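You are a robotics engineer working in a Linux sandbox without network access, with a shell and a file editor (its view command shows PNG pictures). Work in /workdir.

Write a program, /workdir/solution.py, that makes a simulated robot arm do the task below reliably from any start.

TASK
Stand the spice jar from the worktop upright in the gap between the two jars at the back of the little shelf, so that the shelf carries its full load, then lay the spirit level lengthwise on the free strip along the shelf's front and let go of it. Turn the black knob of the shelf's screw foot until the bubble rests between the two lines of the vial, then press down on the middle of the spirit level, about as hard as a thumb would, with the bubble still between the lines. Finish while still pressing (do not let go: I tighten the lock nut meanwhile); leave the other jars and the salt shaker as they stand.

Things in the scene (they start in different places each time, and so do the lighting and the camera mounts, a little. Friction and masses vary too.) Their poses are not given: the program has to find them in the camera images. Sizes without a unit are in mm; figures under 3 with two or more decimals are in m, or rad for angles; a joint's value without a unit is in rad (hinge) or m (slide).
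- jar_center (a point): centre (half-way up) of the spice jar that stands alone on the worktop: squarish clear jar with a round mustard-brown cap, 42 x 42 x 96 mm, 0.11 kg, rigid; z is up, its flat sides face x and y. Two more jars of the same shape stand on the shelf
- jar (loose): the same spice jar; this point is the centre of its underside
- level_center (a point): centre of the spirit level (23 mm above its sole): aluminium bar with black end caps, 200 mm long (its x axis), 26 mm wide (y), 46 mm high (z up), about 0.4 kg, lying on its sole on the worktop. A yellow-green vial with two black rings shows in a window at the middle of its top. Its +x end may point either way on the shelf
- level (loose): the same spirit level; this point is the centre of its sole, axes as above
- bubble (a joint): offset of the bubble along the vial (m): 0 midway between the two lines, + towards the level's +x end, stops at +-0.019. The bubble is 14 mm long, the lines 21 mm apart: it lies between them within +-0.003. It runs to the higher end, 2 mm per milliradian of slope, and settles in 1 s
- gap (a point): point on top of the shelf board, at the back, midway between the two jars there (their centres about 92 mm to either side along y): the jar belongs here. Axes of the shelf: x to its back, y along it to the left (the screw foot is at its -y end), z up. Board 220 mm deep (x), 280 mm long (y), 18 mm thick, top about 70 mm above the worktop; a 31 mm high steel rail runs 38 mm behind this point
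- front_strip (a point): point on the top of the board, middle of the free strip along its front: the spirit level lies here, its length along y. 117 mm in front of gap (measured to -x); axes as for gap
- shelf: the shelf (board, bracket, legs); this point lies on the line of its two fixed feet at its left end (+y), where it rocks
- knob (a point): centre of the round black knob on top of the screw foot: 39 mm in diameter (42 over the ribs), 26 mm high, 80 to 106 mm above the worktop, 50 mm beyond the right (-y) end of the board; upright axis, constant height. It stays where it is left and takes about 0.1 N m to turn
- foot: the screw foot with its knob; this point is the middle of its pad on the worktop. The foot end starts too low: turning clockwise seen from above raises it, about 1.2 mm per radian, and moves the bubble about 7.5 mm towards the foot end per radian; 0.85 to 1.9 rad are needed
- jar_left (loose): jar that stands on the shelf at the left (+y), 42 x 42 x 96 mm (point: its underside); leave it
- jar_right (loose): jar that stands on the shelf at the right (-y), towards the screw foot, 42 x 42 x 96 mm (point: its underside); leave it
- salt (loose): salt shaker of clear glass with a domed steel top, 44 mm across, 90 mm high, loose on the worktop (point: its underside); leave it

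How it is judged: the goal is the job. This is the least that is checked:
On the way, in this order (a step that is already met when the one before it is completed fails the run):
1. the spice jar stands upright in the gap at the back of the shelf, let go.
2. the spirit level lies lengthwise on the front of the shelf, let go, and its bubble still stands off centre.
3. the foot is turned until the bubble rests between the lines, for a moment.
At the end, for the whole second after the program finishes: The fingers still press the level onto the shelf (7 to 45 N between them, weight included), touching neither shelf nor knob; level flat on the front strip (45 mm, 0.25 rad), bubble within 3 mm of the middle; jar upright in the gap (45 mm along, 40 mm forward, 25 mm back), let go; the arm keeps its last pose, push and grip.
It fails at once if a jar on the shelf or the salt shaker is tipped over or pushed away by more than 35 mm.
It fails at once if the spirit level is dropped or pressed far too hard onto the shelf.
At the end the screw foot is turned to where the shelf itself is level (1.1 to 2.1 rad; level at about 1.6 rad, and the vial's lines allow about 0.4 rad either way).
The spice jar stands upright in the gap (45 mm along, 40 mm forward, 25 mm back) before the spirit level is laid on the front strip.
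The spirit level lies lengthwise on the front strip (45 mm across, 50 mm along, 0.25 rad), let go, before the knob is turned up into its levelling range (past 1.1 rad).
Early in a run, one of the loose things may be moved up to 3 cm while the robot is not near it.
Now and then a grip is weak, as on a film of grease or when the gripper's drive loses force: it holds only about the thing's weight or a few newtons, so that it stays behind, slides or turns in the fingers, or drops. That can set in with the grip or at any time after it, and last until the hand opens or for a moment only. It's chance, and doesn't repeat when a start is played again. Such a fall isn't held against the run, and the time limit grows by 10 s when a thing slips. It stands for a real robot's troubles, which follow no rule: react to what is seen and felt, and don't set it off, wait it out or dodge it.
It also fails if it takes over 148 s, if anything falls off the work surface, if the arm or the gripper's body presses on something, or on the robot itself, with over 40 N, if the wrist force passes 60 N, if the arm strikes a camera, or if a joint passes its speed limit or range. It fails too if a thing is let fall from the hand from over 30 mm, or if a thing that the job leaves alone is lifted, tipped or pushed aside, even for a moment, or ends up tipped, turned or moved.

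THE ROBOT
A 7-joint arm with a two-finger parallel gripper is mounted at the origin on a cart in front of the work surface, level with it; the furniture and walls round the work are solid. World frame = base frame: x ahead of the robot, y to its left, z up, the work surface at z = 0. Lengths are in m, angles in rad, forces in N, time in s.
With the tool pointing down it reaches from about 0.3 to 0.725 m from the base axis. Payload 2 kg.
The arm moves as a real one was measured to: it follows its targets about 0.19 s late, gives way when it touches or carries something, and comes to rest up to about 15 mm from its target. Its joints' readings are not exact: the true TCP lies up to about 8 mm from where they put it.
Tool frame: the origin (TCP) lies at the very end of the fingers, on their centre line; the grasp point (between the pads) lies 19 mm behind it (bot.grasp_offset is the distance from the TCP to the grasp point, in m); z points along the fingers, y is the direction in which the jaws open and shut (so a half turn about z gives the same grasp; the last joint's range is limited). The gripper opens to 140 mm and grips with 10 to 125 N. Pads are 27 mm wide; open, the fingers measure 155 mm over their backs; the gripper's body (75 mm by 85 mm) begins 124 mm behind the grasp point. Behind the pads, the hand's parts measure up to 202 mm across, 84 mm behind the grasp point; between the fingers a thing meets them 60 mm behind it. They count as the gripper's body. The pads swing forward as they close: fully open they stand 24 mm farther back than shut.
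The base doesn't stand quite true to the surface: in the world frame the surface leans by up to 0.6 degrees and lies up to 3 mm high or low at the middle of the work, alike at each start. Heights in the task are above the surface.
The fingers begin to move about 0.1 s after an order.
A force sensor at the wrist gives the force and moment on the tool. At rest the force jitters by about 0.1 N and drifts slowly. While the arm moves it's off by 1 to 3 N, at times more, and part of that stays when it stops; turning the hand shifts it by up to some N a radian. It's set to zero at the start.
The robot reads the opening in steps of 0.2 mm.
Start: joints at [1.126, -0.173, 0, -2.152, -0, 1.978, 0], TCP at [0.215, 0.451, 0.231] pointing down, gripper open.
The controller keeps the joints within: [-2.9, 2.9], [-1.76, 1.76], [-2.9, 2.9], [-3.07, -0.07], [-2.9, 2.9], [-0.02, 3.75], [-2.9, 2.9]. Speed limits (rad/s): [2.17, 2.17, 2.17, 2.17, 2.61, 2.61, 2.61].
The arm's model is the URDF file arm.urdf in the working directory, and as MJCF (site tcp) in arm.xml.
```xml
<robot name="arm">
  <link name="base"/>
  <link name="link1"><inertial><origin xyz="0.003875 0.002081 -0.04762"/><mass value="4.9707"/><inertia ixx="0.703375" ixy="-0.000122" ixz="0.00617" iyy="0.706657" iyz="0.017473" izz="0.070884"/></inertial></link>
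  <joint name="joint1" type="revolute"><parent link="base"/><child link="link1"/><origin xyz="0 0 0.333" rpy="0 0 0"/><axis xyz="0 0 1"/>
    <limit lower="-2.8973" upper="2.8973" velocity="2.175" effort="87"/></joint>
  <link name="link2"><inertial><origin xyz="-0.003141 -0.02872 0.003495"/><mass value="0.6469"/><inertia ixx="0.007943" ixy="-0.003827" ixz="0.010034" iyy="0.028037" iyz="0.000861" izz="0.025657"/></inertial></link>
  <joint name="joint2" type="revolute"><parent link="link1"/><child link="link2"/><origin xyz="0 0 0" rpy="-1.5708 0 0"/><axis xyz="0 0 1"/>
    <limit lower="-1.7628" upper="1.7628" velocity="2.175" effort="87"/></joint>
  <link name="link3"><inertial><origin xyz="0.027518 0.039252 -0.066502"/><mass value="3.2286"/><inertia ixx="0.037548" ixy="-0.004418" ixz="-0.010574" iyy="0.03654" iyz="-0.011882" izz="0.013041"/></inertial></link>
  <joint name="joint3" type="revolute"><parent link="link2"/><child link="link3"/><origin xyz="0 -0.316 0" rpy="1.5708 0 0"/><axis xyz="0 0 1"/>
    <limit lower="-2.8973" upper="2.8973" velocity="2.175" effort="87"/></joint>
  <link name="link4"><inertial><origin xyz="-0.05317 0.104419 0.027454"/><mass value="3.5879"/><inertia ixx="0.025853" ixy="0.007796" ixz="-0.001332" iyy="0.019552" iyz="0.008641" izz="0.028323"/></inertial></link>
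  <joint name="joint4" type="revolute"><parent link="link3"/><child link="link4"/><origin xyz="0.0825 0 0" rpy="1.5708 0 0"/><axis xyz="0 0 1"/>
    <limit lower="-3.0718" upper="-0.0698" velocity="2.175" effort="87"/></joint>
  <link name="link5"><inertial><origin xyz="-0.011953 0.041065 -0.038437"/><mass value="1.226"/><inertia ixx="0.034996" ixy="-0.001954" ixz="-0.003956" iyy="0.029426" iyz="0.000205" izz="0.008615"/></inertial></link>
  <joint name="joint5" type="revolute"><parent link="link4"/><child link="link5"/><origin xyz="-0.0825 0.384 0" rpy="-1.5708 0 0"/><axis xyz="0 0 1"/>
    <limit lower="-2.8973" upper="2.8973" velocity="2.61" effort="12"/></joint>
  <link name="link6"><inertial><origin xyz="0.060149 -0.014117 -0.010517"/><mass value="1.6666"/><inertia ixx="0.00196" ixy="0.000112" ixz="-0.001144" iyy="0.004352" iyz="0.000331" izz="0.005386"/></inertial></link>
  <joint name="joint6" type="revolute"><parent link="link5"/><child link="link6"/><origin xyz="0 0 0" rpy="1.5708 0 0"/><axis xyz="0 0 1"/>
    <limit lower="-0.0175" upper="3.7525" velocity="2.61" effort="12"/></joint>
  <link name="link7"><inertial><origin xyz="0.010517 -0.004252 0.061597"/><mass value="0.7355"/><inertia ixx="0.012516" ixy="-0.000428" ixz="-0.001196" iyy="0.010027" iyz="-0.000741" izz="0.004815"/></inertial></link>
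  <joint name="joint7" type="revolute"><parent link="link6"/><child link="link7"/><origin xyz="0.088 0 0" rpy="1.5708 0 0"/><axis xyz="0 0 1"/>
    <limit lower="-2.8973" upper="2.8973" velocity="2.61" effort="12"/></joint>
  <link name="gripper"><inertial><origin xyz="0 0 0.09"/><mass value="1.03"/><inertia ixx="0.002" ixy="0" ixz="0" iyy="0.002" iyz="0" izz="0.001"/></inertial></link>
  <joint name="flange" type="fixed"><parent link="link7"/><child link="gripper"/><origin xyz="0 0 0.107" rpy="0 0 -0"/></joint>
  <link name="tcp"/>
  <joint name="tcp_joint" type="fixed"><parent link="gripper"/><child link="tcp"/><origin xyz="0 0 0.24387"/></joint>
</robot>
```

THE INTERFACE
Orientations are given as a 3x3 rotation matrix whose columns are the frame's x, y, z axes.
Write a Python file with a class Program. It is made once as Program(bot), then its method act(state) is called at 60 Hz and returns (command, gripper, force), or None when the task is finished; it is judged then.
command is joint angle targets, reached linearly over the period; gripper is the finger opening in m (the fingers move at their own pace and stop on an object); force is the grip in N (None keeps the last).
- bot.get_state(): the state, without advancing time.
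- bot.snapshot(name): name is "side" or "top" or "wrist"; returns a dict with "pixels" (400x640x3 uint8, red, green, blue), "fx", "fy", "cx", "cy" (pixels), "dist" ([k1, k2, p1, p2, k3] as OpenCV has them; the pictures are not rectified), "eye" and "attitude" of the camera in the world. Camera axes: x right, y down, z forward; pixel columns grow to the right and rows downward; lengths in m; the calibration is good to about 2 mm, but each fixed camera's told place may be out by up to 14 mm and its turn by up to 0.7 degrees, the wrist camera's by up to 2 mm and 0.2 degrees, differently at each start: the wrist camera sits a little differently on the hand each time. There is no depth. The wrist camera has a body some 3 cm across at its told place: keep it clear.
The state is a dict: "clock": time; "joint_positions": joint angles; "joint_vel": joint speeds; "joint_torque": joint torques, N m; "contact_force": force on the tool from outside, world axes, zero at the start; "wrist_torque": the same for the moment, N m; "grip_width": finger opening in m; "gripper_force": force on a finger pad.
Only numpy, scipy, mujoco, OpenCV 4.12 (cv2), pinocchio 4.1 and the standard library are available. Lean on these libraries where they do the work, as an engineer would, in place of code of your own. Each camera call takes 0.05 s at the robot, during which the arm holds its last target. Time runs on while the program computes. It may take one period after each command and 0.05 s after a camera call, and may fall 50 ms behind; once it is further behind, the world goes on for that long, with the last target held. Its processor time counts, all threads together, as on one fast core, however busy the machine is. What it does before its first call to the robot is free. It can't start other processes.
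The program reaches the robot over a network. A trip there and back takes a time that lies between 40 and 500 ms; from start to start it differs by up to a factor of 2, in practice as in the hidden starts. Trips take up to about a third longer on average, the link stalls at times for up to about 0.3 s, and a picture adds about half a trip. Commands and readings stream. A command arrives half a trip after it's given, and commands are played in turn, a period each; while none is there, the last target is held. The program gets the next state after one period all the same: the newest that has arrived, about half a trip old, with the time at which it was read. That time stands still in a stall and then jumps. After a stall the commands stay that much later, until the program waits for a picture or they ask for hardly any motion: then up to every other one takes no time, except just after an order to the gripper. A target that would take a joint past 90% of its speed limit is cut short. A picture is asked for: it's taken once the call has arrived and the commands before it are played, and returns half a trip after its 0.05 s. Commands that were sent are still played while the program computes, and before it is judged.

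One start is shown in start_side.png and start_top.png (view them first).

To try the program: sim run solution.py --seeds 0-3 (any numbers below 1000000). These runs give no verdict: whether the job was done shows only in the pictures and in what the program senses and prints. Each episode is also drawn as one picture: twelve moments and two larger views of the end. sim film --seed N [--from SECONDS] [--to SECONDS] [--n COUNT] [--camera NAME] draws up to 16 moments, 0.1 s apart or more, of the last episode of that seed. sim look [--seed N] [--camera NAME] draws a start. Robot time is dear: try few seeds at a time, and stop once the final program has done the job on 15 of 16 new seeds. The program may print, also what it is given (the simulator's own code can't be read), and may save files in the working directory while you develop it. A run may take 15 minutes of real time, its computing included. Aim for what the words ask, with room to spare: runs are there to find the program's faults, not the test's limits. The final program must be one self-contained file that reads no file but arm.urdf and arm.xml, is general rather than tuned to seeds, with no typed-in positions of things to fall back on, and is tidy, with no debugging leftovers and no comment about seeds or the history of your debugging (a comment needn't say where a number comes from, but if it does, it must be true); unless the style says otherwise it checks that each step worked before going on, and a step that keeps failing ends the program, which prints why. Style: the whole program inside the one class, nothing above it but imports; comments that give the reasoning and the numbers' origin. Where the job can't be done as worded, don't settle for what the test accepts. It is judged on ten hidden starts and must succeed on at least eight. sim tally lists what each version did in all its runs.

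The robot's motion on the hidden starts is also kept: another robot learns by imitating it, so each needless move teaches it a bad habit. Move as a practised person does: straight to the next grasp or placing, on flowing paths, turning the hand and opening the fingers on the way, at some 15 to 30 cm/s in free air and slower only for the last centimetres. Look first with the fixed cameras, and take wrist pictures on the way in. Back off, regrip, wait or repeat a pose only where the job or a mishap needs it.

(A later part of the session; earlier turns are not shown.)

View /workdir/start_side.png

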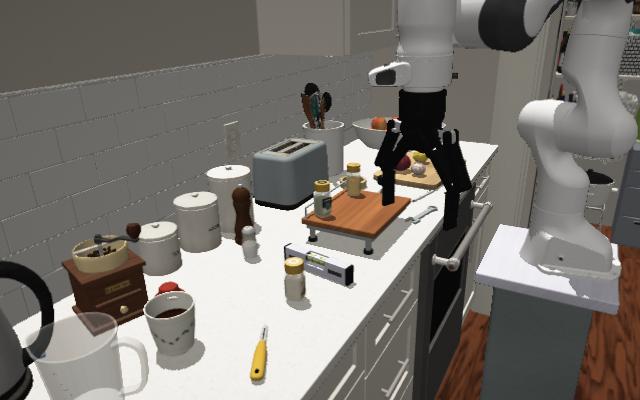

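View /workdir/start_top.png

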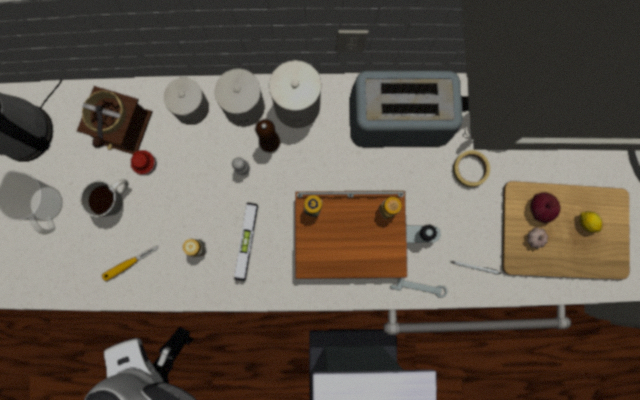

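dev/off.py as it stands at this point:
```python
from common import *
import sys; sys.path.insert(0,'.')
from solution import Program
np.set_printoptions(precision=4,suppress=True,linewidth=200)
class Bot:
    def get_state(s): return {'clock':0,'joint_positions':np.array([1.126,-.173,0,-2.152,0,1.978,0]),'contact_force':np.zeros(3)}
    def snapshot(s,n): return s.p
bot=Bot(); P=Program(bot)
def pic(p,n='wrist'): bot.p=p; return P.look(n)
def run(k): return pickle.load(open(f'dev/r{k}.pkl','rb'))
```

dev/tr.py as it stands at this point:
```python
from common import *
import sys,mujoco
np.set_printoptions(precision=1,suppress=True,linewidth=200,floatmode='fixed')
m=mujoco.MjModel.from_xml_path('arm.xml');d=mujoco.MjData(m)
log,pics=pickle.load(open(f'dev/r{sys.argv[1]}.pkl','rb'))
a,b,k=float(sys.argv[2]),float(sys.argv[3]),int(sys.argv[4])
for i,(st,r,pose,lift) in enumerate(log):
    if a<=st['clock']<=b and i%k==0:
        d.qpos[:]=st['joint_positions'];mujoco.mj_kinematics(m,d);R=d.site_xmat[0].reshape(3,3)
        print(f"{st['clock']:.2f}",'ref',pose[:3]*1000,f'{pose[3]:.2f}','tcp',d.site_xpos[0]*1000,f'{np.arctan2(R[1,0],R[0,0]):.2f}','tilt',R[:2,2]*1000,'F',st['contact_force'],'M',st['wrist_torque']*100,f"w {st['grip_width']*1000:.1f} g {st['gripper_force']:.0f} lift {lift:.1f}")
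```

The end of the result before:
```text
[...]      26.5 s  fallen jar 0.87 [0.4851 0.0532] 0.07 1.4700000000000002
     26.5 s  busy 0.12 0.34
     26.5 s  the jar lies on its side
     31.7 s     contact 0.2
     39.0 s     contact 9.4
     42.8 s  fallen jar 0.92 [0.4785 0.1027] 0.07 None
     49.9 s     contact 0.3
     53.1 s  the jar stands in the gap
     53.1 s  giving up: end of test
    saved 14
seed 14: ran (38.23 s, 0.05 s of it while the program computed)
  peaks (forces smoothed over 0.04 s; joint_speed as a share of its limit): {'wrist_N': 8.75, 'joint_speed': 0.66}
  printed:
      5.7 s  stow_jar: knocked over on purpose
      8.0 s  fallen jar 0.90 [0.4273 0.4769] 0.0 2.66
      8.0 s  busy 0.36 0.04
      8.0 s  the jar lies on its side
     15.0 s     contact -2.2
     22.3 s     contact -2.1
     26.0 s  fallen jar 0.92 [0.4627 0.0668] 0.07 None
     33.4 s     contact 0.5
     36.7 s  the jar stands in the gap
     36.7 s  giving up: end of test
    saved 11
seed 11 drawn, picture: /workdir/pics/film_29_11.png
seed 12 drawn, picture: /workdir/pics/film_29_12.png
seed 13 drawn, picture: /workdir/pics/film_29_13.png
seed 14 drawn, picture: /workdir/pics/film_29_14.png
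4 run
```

```bash
cd /workdir; cat > dev/a10.py <<'E'
from off import *
ims=[]
for k,idx in((13,[2,3]),(12,[2,3]),(14,[2,4]),(11,[2,3])):
    log,pics=run(k)
    for i in idx: ims.append(pics[i][1]['pixels'][...,::-1])
mont(ims,3,'dev/o.png')
E
python3 dev/a10.py; sim film --seed 11 --from 15 --to 34 --n 16
```

View /workdir/dev/o.png

```text
picture: /workdir/pics/part_0_11.png
```

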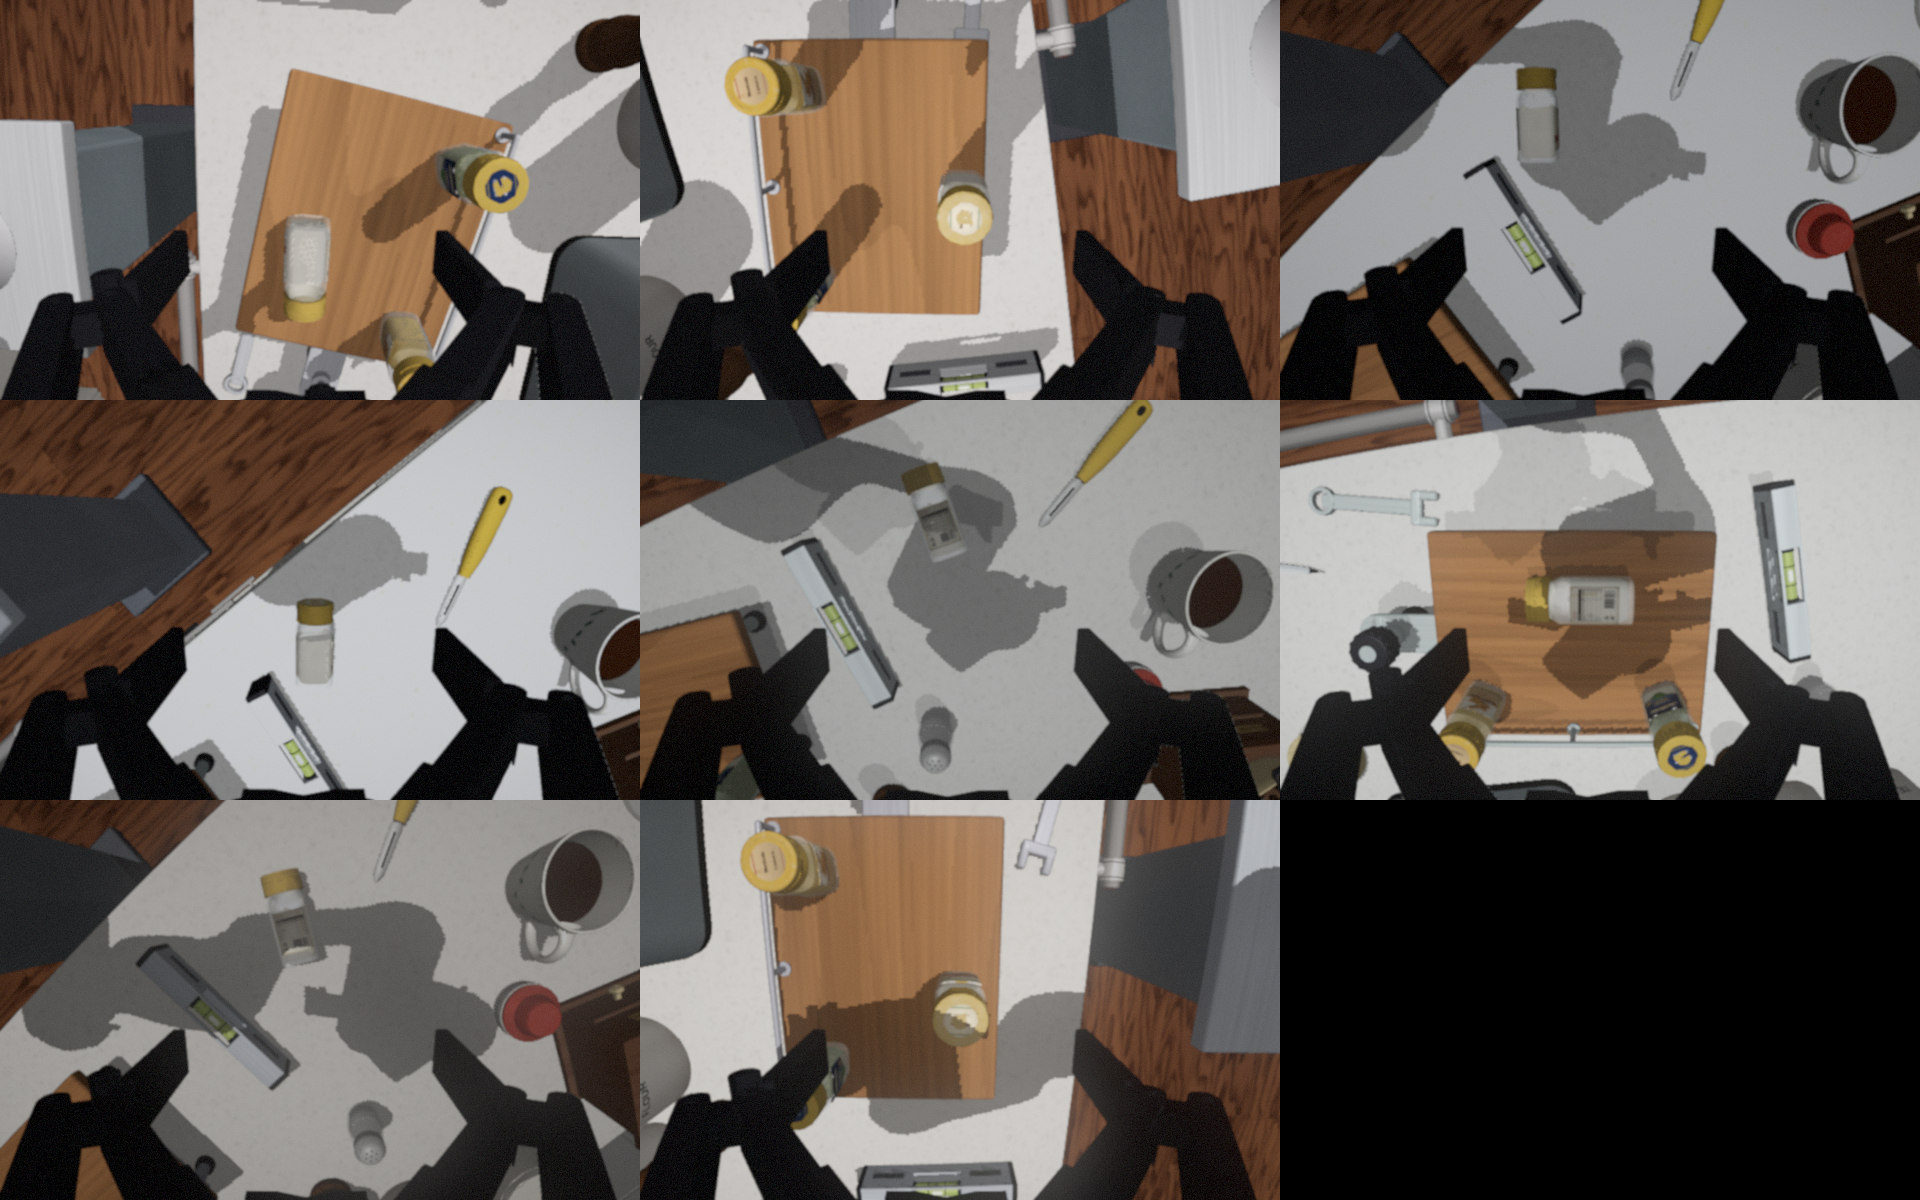

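View /workdir/pics/part_0_11.png

```bash
cd /workdir; python3 dev/tr.py 13 17 30 15; echo;  python3 dev/tr.py 14 15.5 21.5 12
```

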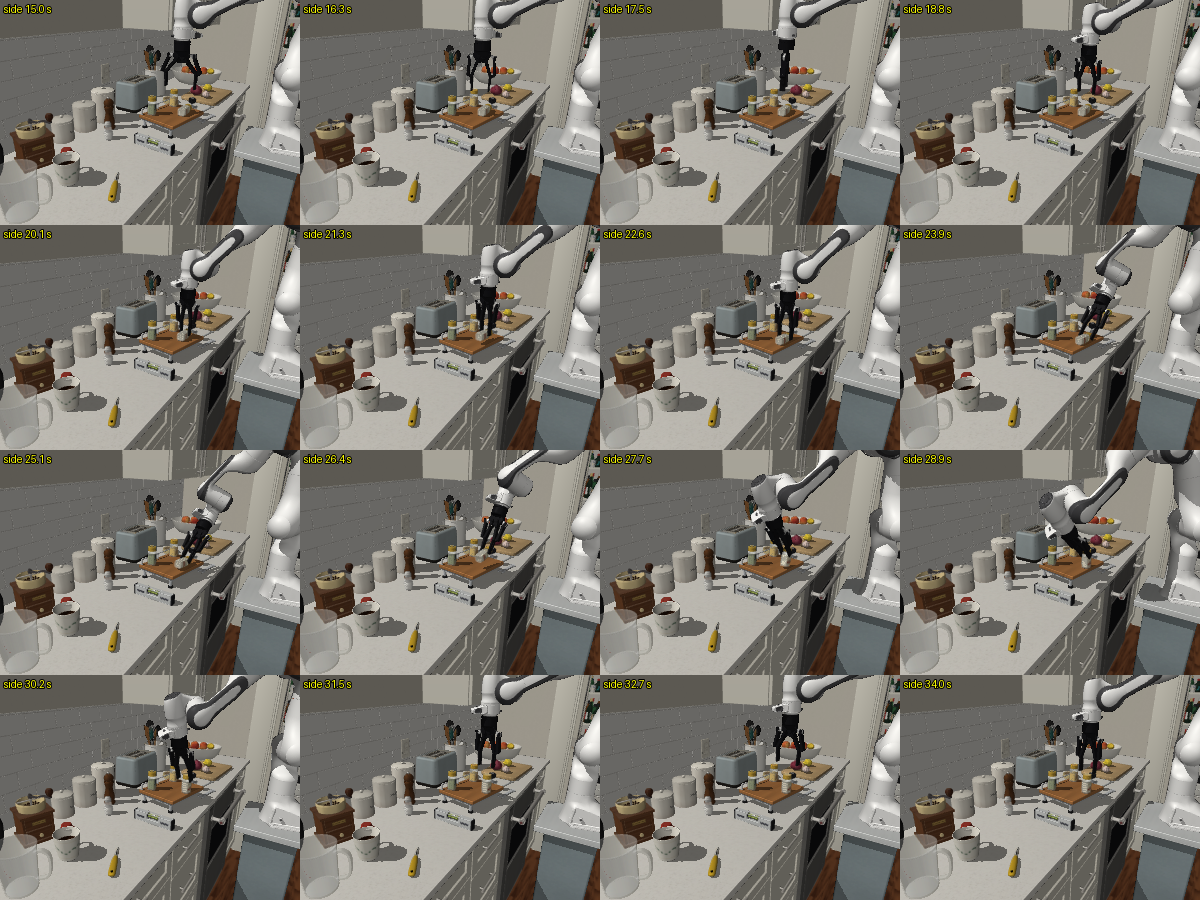

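```text
17.07 ref [450.7  50.8 205.0] 0.28 tcp [450.3  69.4 204.7] -0.39 tilt [-4.6  0.4] F [-0.6  0.2 -0.4] M [6.6 9.2 1.3] w 74.9 g 0 lift 0.0
17.32 ref [450.3  41.6 205.0] 0.63 tcp [450.0  59.9 204.9] -0.02 tilt [-4.2  0.6] F [-0.8  0.2  0.7] M [4.1 8.9 0.6] w 74.9 g 0 lift 0.0
17.57 ref [449.9  33.4 205.0] 0.94 tcp [449.7  50.3 205.0] 0.35 tilt [-3.8  0.8] F [-0.2  0.5  0.1] M [1.0 7.2 1.3] w 74.9 g 0 lift 0.0
17.82 ref [449.6  26.8 205.0] 1.20 tcp [449.4  41.2 205.0] 0.70 tilt [-3.6  0.9] F [0.0 0.1 0.4] M [-0.3  6.1  1.2] w 74.9 g 0 lift 0.0
18.07 ref [449.4  22.0 205.0] 1.38 tcp [449.0  33.3 205.0] 1.00 tilt [-3.7  1.0] F [-0.5 -0.2  0.2] M [-1.1  3.4  1.2] w 74.9 g 0 lift 0.0
18.32 ref [449.3  19.2 182.4] 1.49 tcp [448.7  26.8 204.9] 1.24 tilt [-3.8  1.0] F [-0.0  0.2 -0.0] M [-1.6  1.7  0.2] w 74.9 g 0 lift 0.0
18.57 ref [449.2  18.0 138.4] 1.53 tcp [448.1  22.3 204.3] 1.41 tilt [-5.0  1.0] F [ 0.1 -0.0  1.1] M [ 0.2 -6.6  0.6] w 74.9 g 0 lift 0.0
18.82 ref [449.2  17.8 130.0] 1.54 tcp [448.7  19.6 172.5] 1.50 tilt [-0.8  1.1] F [0.5 0.1 1.1] M [-0.6  0.1  0.8] w 74.9 g 0 lift 0.0
19.07 ref [449.2  17.8 112.6] 1.54 tcp [448.9  18.4 130.4] 1.54 tilt [-4.0  0.7] F [ 0.1 -0.1 -1.9] M [-1.6 -1.1  0.2] w 74.9 g 0 lift 0.0
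19.32 ref [449.2  17.8  87.3] 1.54 tcp [449.3  18.2 128.0] 1.54 tilt [-3.3  0.7] F [0.3 0.0 0.5] M [-0.8 -1.7  0.0] w 74.9 g 0 lift 0.0
19.57 ref [449.2  17.8  87.0] 1.54 tcp [448.9  18.2 104.4] 1.54 tilt [-1.7  0.6] F [-0.5  0.2 -0.4] M [ 0.4 -0.7 -0.5] w 74.9 g 0 lift 0.0
19.82 ref [449.2  17.8  87.0] 1.54 tcp [448.6  18.1  85.0] 1.54 tilt [-3.1  0.4] F [ 0.3 -0.3  0.3] M [-0.4 -1.1  0.1] w 74.9 g 0 lift 0.0
20.07 ref [449.2  17.8  88.4] 1.54 tcp [449.8  18.1  85.6] 1.54 tilt [0.3 0.6] F [-0.5 -0.3 -0.9] M [-3.7 15.2  0.9] w 39.0 g 40 lift 0.2
20.32 ref [449.1  18.0 112.4] 1.54 tcp [449.5  18.1  85.3] 1.54 tilt [-0.4  0.5] F [ 0.0 -0.0  1.1] M [-0.0  2.9  0.5] w 39.0 g 40 lift 1.1
20.57 ref [439.6  42.1 115.1] 1.47 tcp [448.8  18.0  87.9] 1.54 tilt [-1.7  0.5] F [-0.0 -0.1 -3.4] M [-3.6  5.2 -0.1] w 39.0 g 40 lift 1.1
20.82 ref [427.9  71.5 110.0] 1.38 tcp [449.7  18.5 116.1] 1.54 tilt [-0.5  0.7] F [ 0.3 -1.6  1.4] M [-17.7  -9.7   1.7] w 39.0 g 40 lift 1.1
21.07 ref [427.5  72.6  92.4] 1.38 tcp [435.8  48.0 115.1] 1.45 tilt [-6.0 -0.1] F [-0.2 -0.7 -1.0] M [1.7 2.0 0.1] w 39.0 g 40 lift 1.1
21.32 ref [427.5  72.6  87.4] 1.38 tcp [427.5  71.7 106.2] 1.38 tilt [-1.1  0.1] F [ 0.2  0.7 -0.2] M [13.5  3.6 -0.7] w 39.0 g 40 lift 1.1
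21.57 ref [427.5  72.6  82.4] 1.38 tcp [427.5  71.5  90.4] 1.38 tilt [-2.5 -0.1] F [ 0.3 -0.2 -0.8] M [-1.1  0.6 -0.2] w 39.0 g 40 lift 1.1
21.82 ref [427.5  72.6  77.4] 1.38 tcp [427.9  71.6  86.6] 1.38 tilt [-1.2  0.1] F [-0.3  0.0 -0.7] M [-0.6  0.8 -0.4] w 39.0 g 40 lift 1.1
22.07 ref [427.5  72.6  85.7] 1.38 tcp [427.9  71.6  85.7] 1.38 tilt [-1.0  0.2] F [-2.2 -1.2  5.4] M [-35.2  73.4   2.0] w 39.0 g 40 lift -0.0
22.33 ref [427.5  72.6  85.7] 1.38 tcp [427.9  71.6  85.6] 1.38 tilt [-0.8  0.2] F [-3.5 -1.3  9.5] M [-40.4 124.0   4.5] w 39.0 g 41 lift -0.0
22.57 ref [427.5  72.6  85.9] 1.38 tcp [427.7  71.6  85.2] 1.38 tilt [-1.5  0.1] F [ 0.2 -0.2  0.1] M [-0.6  1.8 -0.0] w 61.8 g 0 lift -0.0
22.83 ref [427.5  72.6  86.5] 1.38 tcp [427.9  71.7  84.9] 1.38 tilt [-0.7  1.3] F [0.3 0.6 0.3] M [ 4.1  1.9 -0.7] w 62.0 g 0 lift -0.0
23.07 ref [427.5  72.6  87.3] 1.38 tcp [427.9  71.2  85.0] 1.38 tilt [12.3 62.0] F [ 0.1  0.5 -0.0] M [-7.3  3.1 -0.6] w 62.0 g 0 lift -0.0
23.32 ref [427.5  72.6  88.1] 1.38 tcp [426.9  70.2  85.9] 1.38 tilt [ 40.3 218.8] F [0.1 0.3 0.2] M [-41.1  15.6   1.4] w 62.0 g 0 lift -0.0
23.57 ref [427.5  72.6  88.6] 1.38 tcp [423.3  70.9  85.9] 1.38 tilt [ 70.6 422.3] F [ 0.0 -0.8 -0.4] M [-92.3  20.2   0.7] w 62.0 g 0 lift -0.0
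23.82 ref [427.5  72.6  88.7] 1.38 tcp [422.8  73.5  86.6] 1.38 tilt [ 96.7 592.9] F [-0.3 -0.5 -0.7] M [-128.6   24.6    0.1] w 62.0 g 0 lift -0.0
24.07 ref [427.5  72.6  88.7] 1.38 tcp [424.2  74.1  88.1] 1.39 tilt [115.9 678.8] F [ 0.1 -0.8 -1.1] M [-147.7   28.7    0.0] w 62.0 g 0 lift -0.0
24.32 ref [427.5  72.6  88.7] 1.38 tcp [425.0  73.5  88.7] 1.39 tilt [122.7 694.6] F [-0.3 -0.4 -0.5] M [-146.4   30.0    0.3] w 62.0 g 0 lift -0.0
24.57 ref [427.5  72.6  90.6] 1.38 tcp [425.7  72.8  89.0] 1.39 tilt [124.4 695.6] F [-0.5 -1.1  0.5] M [-128.5   30.2    3.6] w 38.6 g 40 lift 0.3
24.82 ref [427.5  72.6 123.2] 1.38 tcp [425.7  72.8  89.0] 1.39 tilt [124.4 695.9] F [-0.2 -0.6 -0.2] M [-143.4   31.9    2.3] w 38.6 g 40 lift 1.1
25.07 ref [427.5  72.6 140.7] 1.38 tcp [426.8  73.3  92.8] 1.39 tilt [127.3 697.3] F [-0.1 -0.7 -4.0] M [-192.9   39.0   -0.5] w 38.6 g 40 lift 1.1
25.32 ref [427.5  72.6 140.7] 1.38 tcp [430.5  75.7 133.3] 1.39 tilt [136.5 702.9] F [-0.4 -1.1 -0.2] M [-157.3   33.4   -2.1] w 38.6 g 40 lift 1.1
25.57 ref [427.5  72.6 140.7] 1.38 tcp [429.9  75.0 144.3] 1.38 tilt [135.6 699.7] F [-0.2 -0.5 -1.7] M [-173.8   38.9    1.4] w 38.6 g 40 lift 1.1
25.83 ref [427.5  72.6 140.7] 1.38 tcp [429.7  73.1 142.9] 1.38 tilt [132.1 674.2] F [-0.3 -0.6 -2.1] M [-169.6   37.0   -0.8] w 38.6 g 40 lift 1.1
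26.07 ref [427.5  72.6 140.7] 1.38 tcp [428.7  73.7 142.0] 1.38 tilt [120.4 615.1] F [-0.1 -0.4 -1.6] M [-155.2   34.3   -0.1] w 38.6 g 40 lift 1.1
26.33 ref [427.5  72.6 140.7] 1.38 tcp [428.9  73.7 141.9] 1.38 tilt [ 98.6 504.4] F [-0.0 -1.2 -1.1] M [-127.9   27.8    0.0] w 38.6 g 40 lift 1.1
26.57 ref [427.5  72.6 140.7] 1.38 tcp [427.5  74.0 140.6] 1.38 tilt [ 66.5 353.5] F [-0.4 -0.8 -1.1] M [-91.3  23.3   0.9] w 38.6 g 40 lift 1.1
26.82 ref [427.5  72.6 140.7] 1.38 tcp [427.9  74.4 141.9] 1.38 tilt [ 28.5 157.0] F [ 0.2 -0.4 -0.6] M [-41.4   6.5   0.2] w 38.6 g 40 lift 1.1
27.07 ref [427.5  72.6 140.7] 1.38 tcp [426.1  74.7 140.8] 1.38 tilt [-22.7 -61.5] F [ 0.6 -0.6 -0.6] M [14.7 -4.9 -0.2] w 38.6 g 40 lift 1.1
27.32 ref [427.5  72.6 140.7] 1.38 tcp [425.0  73.4 140.5] 1.38 tilt [ -66.3 -272.9] F [-0.1  0.1 -0.7] M [ 68.1 -16.3  -0.2] w 38.6 g 40 lift 1.1
27.58 ref [427.5  72.6 140.7] 1.38 tcp [424.7  72.0 141.0] 1.38 tilt [-100.3 -452.6] F [ 0.2  0.5 -1.3] M [113.8 -26.5   0.0] w 38.6 g 40 lift 1.1
27.83 ref [427.5  72.6 140.7] 1.38 tcp [424.8  71.5 141.2] 1.38 tilt [-122.4 -575.6] F [-0.2  0.6 -0.8] M [146.8 -33.0  -0.3] w 38.6 g 40 lift 1.1
28.07 ref [427.5  72.6 127.6] 1.38 tcp [425.0  71.5 141.2] 1.38 tilt [-134.6 -647.6] F [ 0.0  0.8 -0.7] M [165.6 -35.7   0.2] w 38.6 g 40 lift 1.1
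28.32 ref [427.5  72.6 120.3] 1.38 tcp [425.4  71.6 140.9] 1.38 tilt [-140.0 -682.1] F [ 0.0  0.9 -0.6] M [170.9 -36.3  -0.4] w 38.6 g 40 lift 1.1
28.58 ref [427.5  72.6 133.4] 1.38 tcp [425.5  72.6 133.4] 1.38 tilt [-138.3 -695.8] F [-2.1  0.9  5.6] M [ -0.2  54.5 -52.8] w 38.6 g 40 lift -0.4
28.82 ref [427.5  72.6 133.4] 1.38 tcp [425.3  72.2 133.3] 1.37 tilt [-137.7 -697.0] F [-2.5  3.3 10.6] M [-30.2  87.5 -74.7] w 38.6 g 41 lift -0.0
29.07 ref [427.5  72.6 133.4] 1.38 tcp [425.3  72.3 133.5] 1.37 tilt [-137.1 -697.0] F [-2.3  1.6  4.4] M [ 72.0  56.3 -61.2] w 38.6 g 40 lift -0.0
29.32 ref [427.5  72.6 133.4] 1.38 tcp [426.0  72.6 133.0] 1.37 tilt [-135.9 -695.8] F [0.2 0.8 0.3] M [152.8 -31.1   0.2] w 66.0 g 0 lift -0.0
29.57 ref [427.5  72.6 133.4] 1.38 tcp [428.7  71.9 133.1] 1.37 tilt [-126.6 -682.8] F [ 0.6  1.3 -0.5] M [155.7 -30.7   0.6] w 66.0 g 0 lift -0.0
29.82 ref [427.5  72.6 133.4] 1.38 tcp [431.4  70.5 134.5] 1.38 tilt [-104.9 -598.0] F [0.8 1.6 0.2] M [135.3 -24.6  -0.1] w 66.0 g 0 lift -0.0

15.52 ref [484.1 102.3  86.8] 1.44 tcp [483.8  99.0  84.7] 1.44 tilt [ 23.5 182.9] F [0.1 0.4 0.3] M [-34.8   5.8   0.6] w 62.0 g 0 lift -0.0
15.72 ref [484.1 102.3  87.3] 1.44 tcp [481.9  98.9  85.3] 1.44 tilt [ 41.0 342.4] F [ 0.3 -0.3  0.1] M [-71.1  13.0   1.9] w 62.0 g 0 lift -0.0
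15.91 ref [484.1 102.3  87.6] 1.44 tcp [478.7 100.1  84.6] 1.44 tilt [ 53.7 495.4] F [-0.2 -0.7 -0.5] M [-108.8   18.4    2.6] w 62.0 g 0 lift -0.0
16.12 ref [484.1 102.3  87.6] 1.44 tcp [479.3 102.2  85.7] 1.44 tilt [ 68.1 620.9] F [ 0.1 -1.2 -0.1] M [-136.7   17.5    0.1] w 62.0 g 0 lift -0.0
16.32 ref [484.1 102.3  87.6] 1.44 tcp [480.5 102.9  86.8] 1.44 tilt [ 78.8 683.3] F [-0.1 -1.1 -1.1] M [-150.2   20.2   -0.1] w 62.0 g 0 lift -0.0
16.52 ref [484.1 102.3  87.6] 1.44 tcp [481.4 102.7  87.5] 1.44 tilt [ 84.0 699.3] F [ 0.1 -0.7 -0.9] M [-150.8   20.6   -0.7] w 62.0 g 0 lift -0.0
16.72 ref [484.1 102.3  87.6] 1.44 tcp [481.7 102.7  87.9] 1.44 tilt [ 84.9 700.4] F [-2.4 -1.9  2.7] M [-107.7   69.3   51.0] w 39.2 g 41 lift 0.0
16.92 ref [484.1 102.3 101.1] 1.44 tcp [482.1 102.0  88.0] 1.44 tilt [ 85.8 701.0] F [-0.4 -1.4  0.5] M [-142.1   32.8   10.9] w 39.2 g 40 lift 1.1
17.12 ref [484.1 102.3 131.6] 1.44 tcp [482.1 102.0  87.9] 1.44 tilt [ 85.6 701.2] F [ 0.0 -0.9 -0.5] M [-148.4   23.2    2.6] w 40.3 g 16 lift 1.1
17.31 ref [484.1 102.3 143.4] 1.44 tcp [483.5 103.0  94.2] 1.44 tilt [ 89.5 703.7] F [ 0.5 -0.8 -3.3] M [-187.1   27.6   -0.8] w 40.3 g 16 lift 1.1
17.52 ref [484.1 102.3 143.4] 1.44 tcp [486.6 105.3 130.0] 1.44 tilt [ 97.3 709.2] F [-0.1 -1.3 -1.1] M [-161.7   24.5   -1.4] w 40.3 g 16 lift 1.1
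17.72 ref [484.1 102.3 143.4] 1.44 tcp [486.6 105.2 147.5] 1.44 tilt [ 98.9 708.5] F [-0.2 -0.9 -0.3] M [-157.7   25.9    1.3] w 40.3 g 16 lift 1.1
17.92 ref [484.1 102.3 143.4] 1.44 tcp [486.3 104.9 147.4] 1.44 tilt [ 98.1 708.1] F [-0.2 -0.9 -1.5] M [-170.3   28.1    0.1] w 40.3 g 16 lift 1.1
18.12 ref [484.1 102.3 135.7] 1.44 tcp [486.2 104.9 147.4] 1.44 tilt [ 98.1 708.0] F [-0.0 -0.8 -1.5] M [-169.8   26.8    0.2] w 40.3 g 16 lift 1.1
18.32 ref [484.1 102.3 107.4] 1.44 tcp [486.2 104.9 147.4] 1.44 tilt [ 98.1 708.0] F [-0.1 -0.8 -1.3] M [-169.6   26.5   -0.6] w 40.3 g 16 lift 1.1
18.52 ref [484.1 102.3  94.9] 1.44 tcp [485.8 104.5 144.6] 1.44 tilt [ 95.9 707.6] F [ 0.1 -0.8  0.1] M [-140.1   21.7   -0.8] w 40.3 g 16 lift 1.1
18.72 ref [484.1 102.3  90.9] 1.44 tcp [482.2 100.6 112.8] 1.44 tilt [ 88.3 701.0] F [ 0.2 -1.1 -2.3] M [-178.4   26.7    1.6] w 40.3 g 16 lift 1.1
18.92 ref [484.1 102.3  86.9] 1.44 tcp [480.5 100.8  94.4] 1.44 tilt [ 84.9 701.7] F [ 0.1 -0.9 -2.4] M [-177.6   25.2    0.0] w 40.3 g 16 lift 1.1
19.12 ref [484.1 102.3  82.9] 1.44 tcp [481.3 101.1  93.1] 1.44 tilt [ 87.1 701.8] F [ 0.1 -0.8 -1.1] M [-166.2   23.3   -0.4] w 40.3 g 16 lift 1.1
19.32 ref [484.1 102.3  78.9] 1.44 tcp [481.3 101.2  88.9] 1.44 tilt [ 86.9 701.8] F [ 0.2 -1.0 -0.8] M [-168.3   24.2   -0.6] w 40.3 g 16 lift 1.1
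19.51 ref [484.1 102.3  74.9] 1.44 tcp [481.3 101.7  86.5] 1.44 tilt [ 87.5 703.6] F [-0.5 -1.4  0.6] M [-137.9   31.7   10.8] w 40.3 g 16 lift 1.1
19.72 ref [484.1 102.3  70.9] 1.44 tcp [481.3 102.1  84.6] 1.44 tilt [ 88.2 705.2] F [-0.6 -1.4  0.8] M [-127.9   31.7   12.0] w 40.3 g 16 lift 1.1
19.92 ref [484.1 102.3  66.9] 1.44 tcp [481.3 102.1  81.0] 1.44 tilt [ 88.9 705.9] F [-0.6 -1.3  1.0] M [-126.5   26.9    9.3] w 40.5 g 16 lift 1.1
20.12 ref [484.1 102.3  62.9] 1.44 tcp [481.4 102.0  77.0] 1.44 tilt [ 89.5 705.9] F [-0.5 -1.7  1.3] M [-116.2   24.5    7.1] w 40.5 g 16 lift 1.1
20.32 ref [484.1 102.3  76.6] 1.44 tcp [482.5 103.0  76.6] 1.44 tilt [ 93.1 708.8] F [-0.9 -1.4  4.0] M [-52.8  35.8  19.2] w 40.5 g 16 lift -2.0
20.52 ref [484.1 102.3  77.4] 1.44 tcp [484.2 103.7  76.6] 1.44 tilt [ 96.5 711.1] F [-0.9 -1.4  5.9] M [-5.4 39.6 24.8] w 40.7 g 16 lift -1.1
20.72 ref [484.1 102.3  88.7] 1.44 tcp [486.7 102.9  76.2] 1.44 tilt [100.8 708.7] F [ 0.2 -1.3 -0.5] M [-152.4   24.3   -1.1] w 63.1 g 0 lift 0.0
20.92 ref [484.1 102.3 111.2] 1.44 tcp [486.9 102.8  75.6] 1.44 tilt [100.6 706.4] F [-0.0 -1.6 -1.0] M [-139.2   24.2   -0.3] w 63.9 g 1 lift 0.0
21.12 ref [484.1 102.3 132.4] 1.44 tcp [486.7 102.1  84.2] 1.44 tilt [ 87.1 629.4] F [-0.2 -3.1 -2.1] M [-156.3   25.4    0.7] w 63.9 g 0 lift 0.0
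21.31 ref [484.1 102.3 141.2] 1.44 tcp [488.5 106.6 107.9] 1.45 tilt [ 63.6 431.7] F [ 0.7 -0.4  0.0] M [-90.9   9.4  -2.5] w 63.9 g 0 lift 0.0
```

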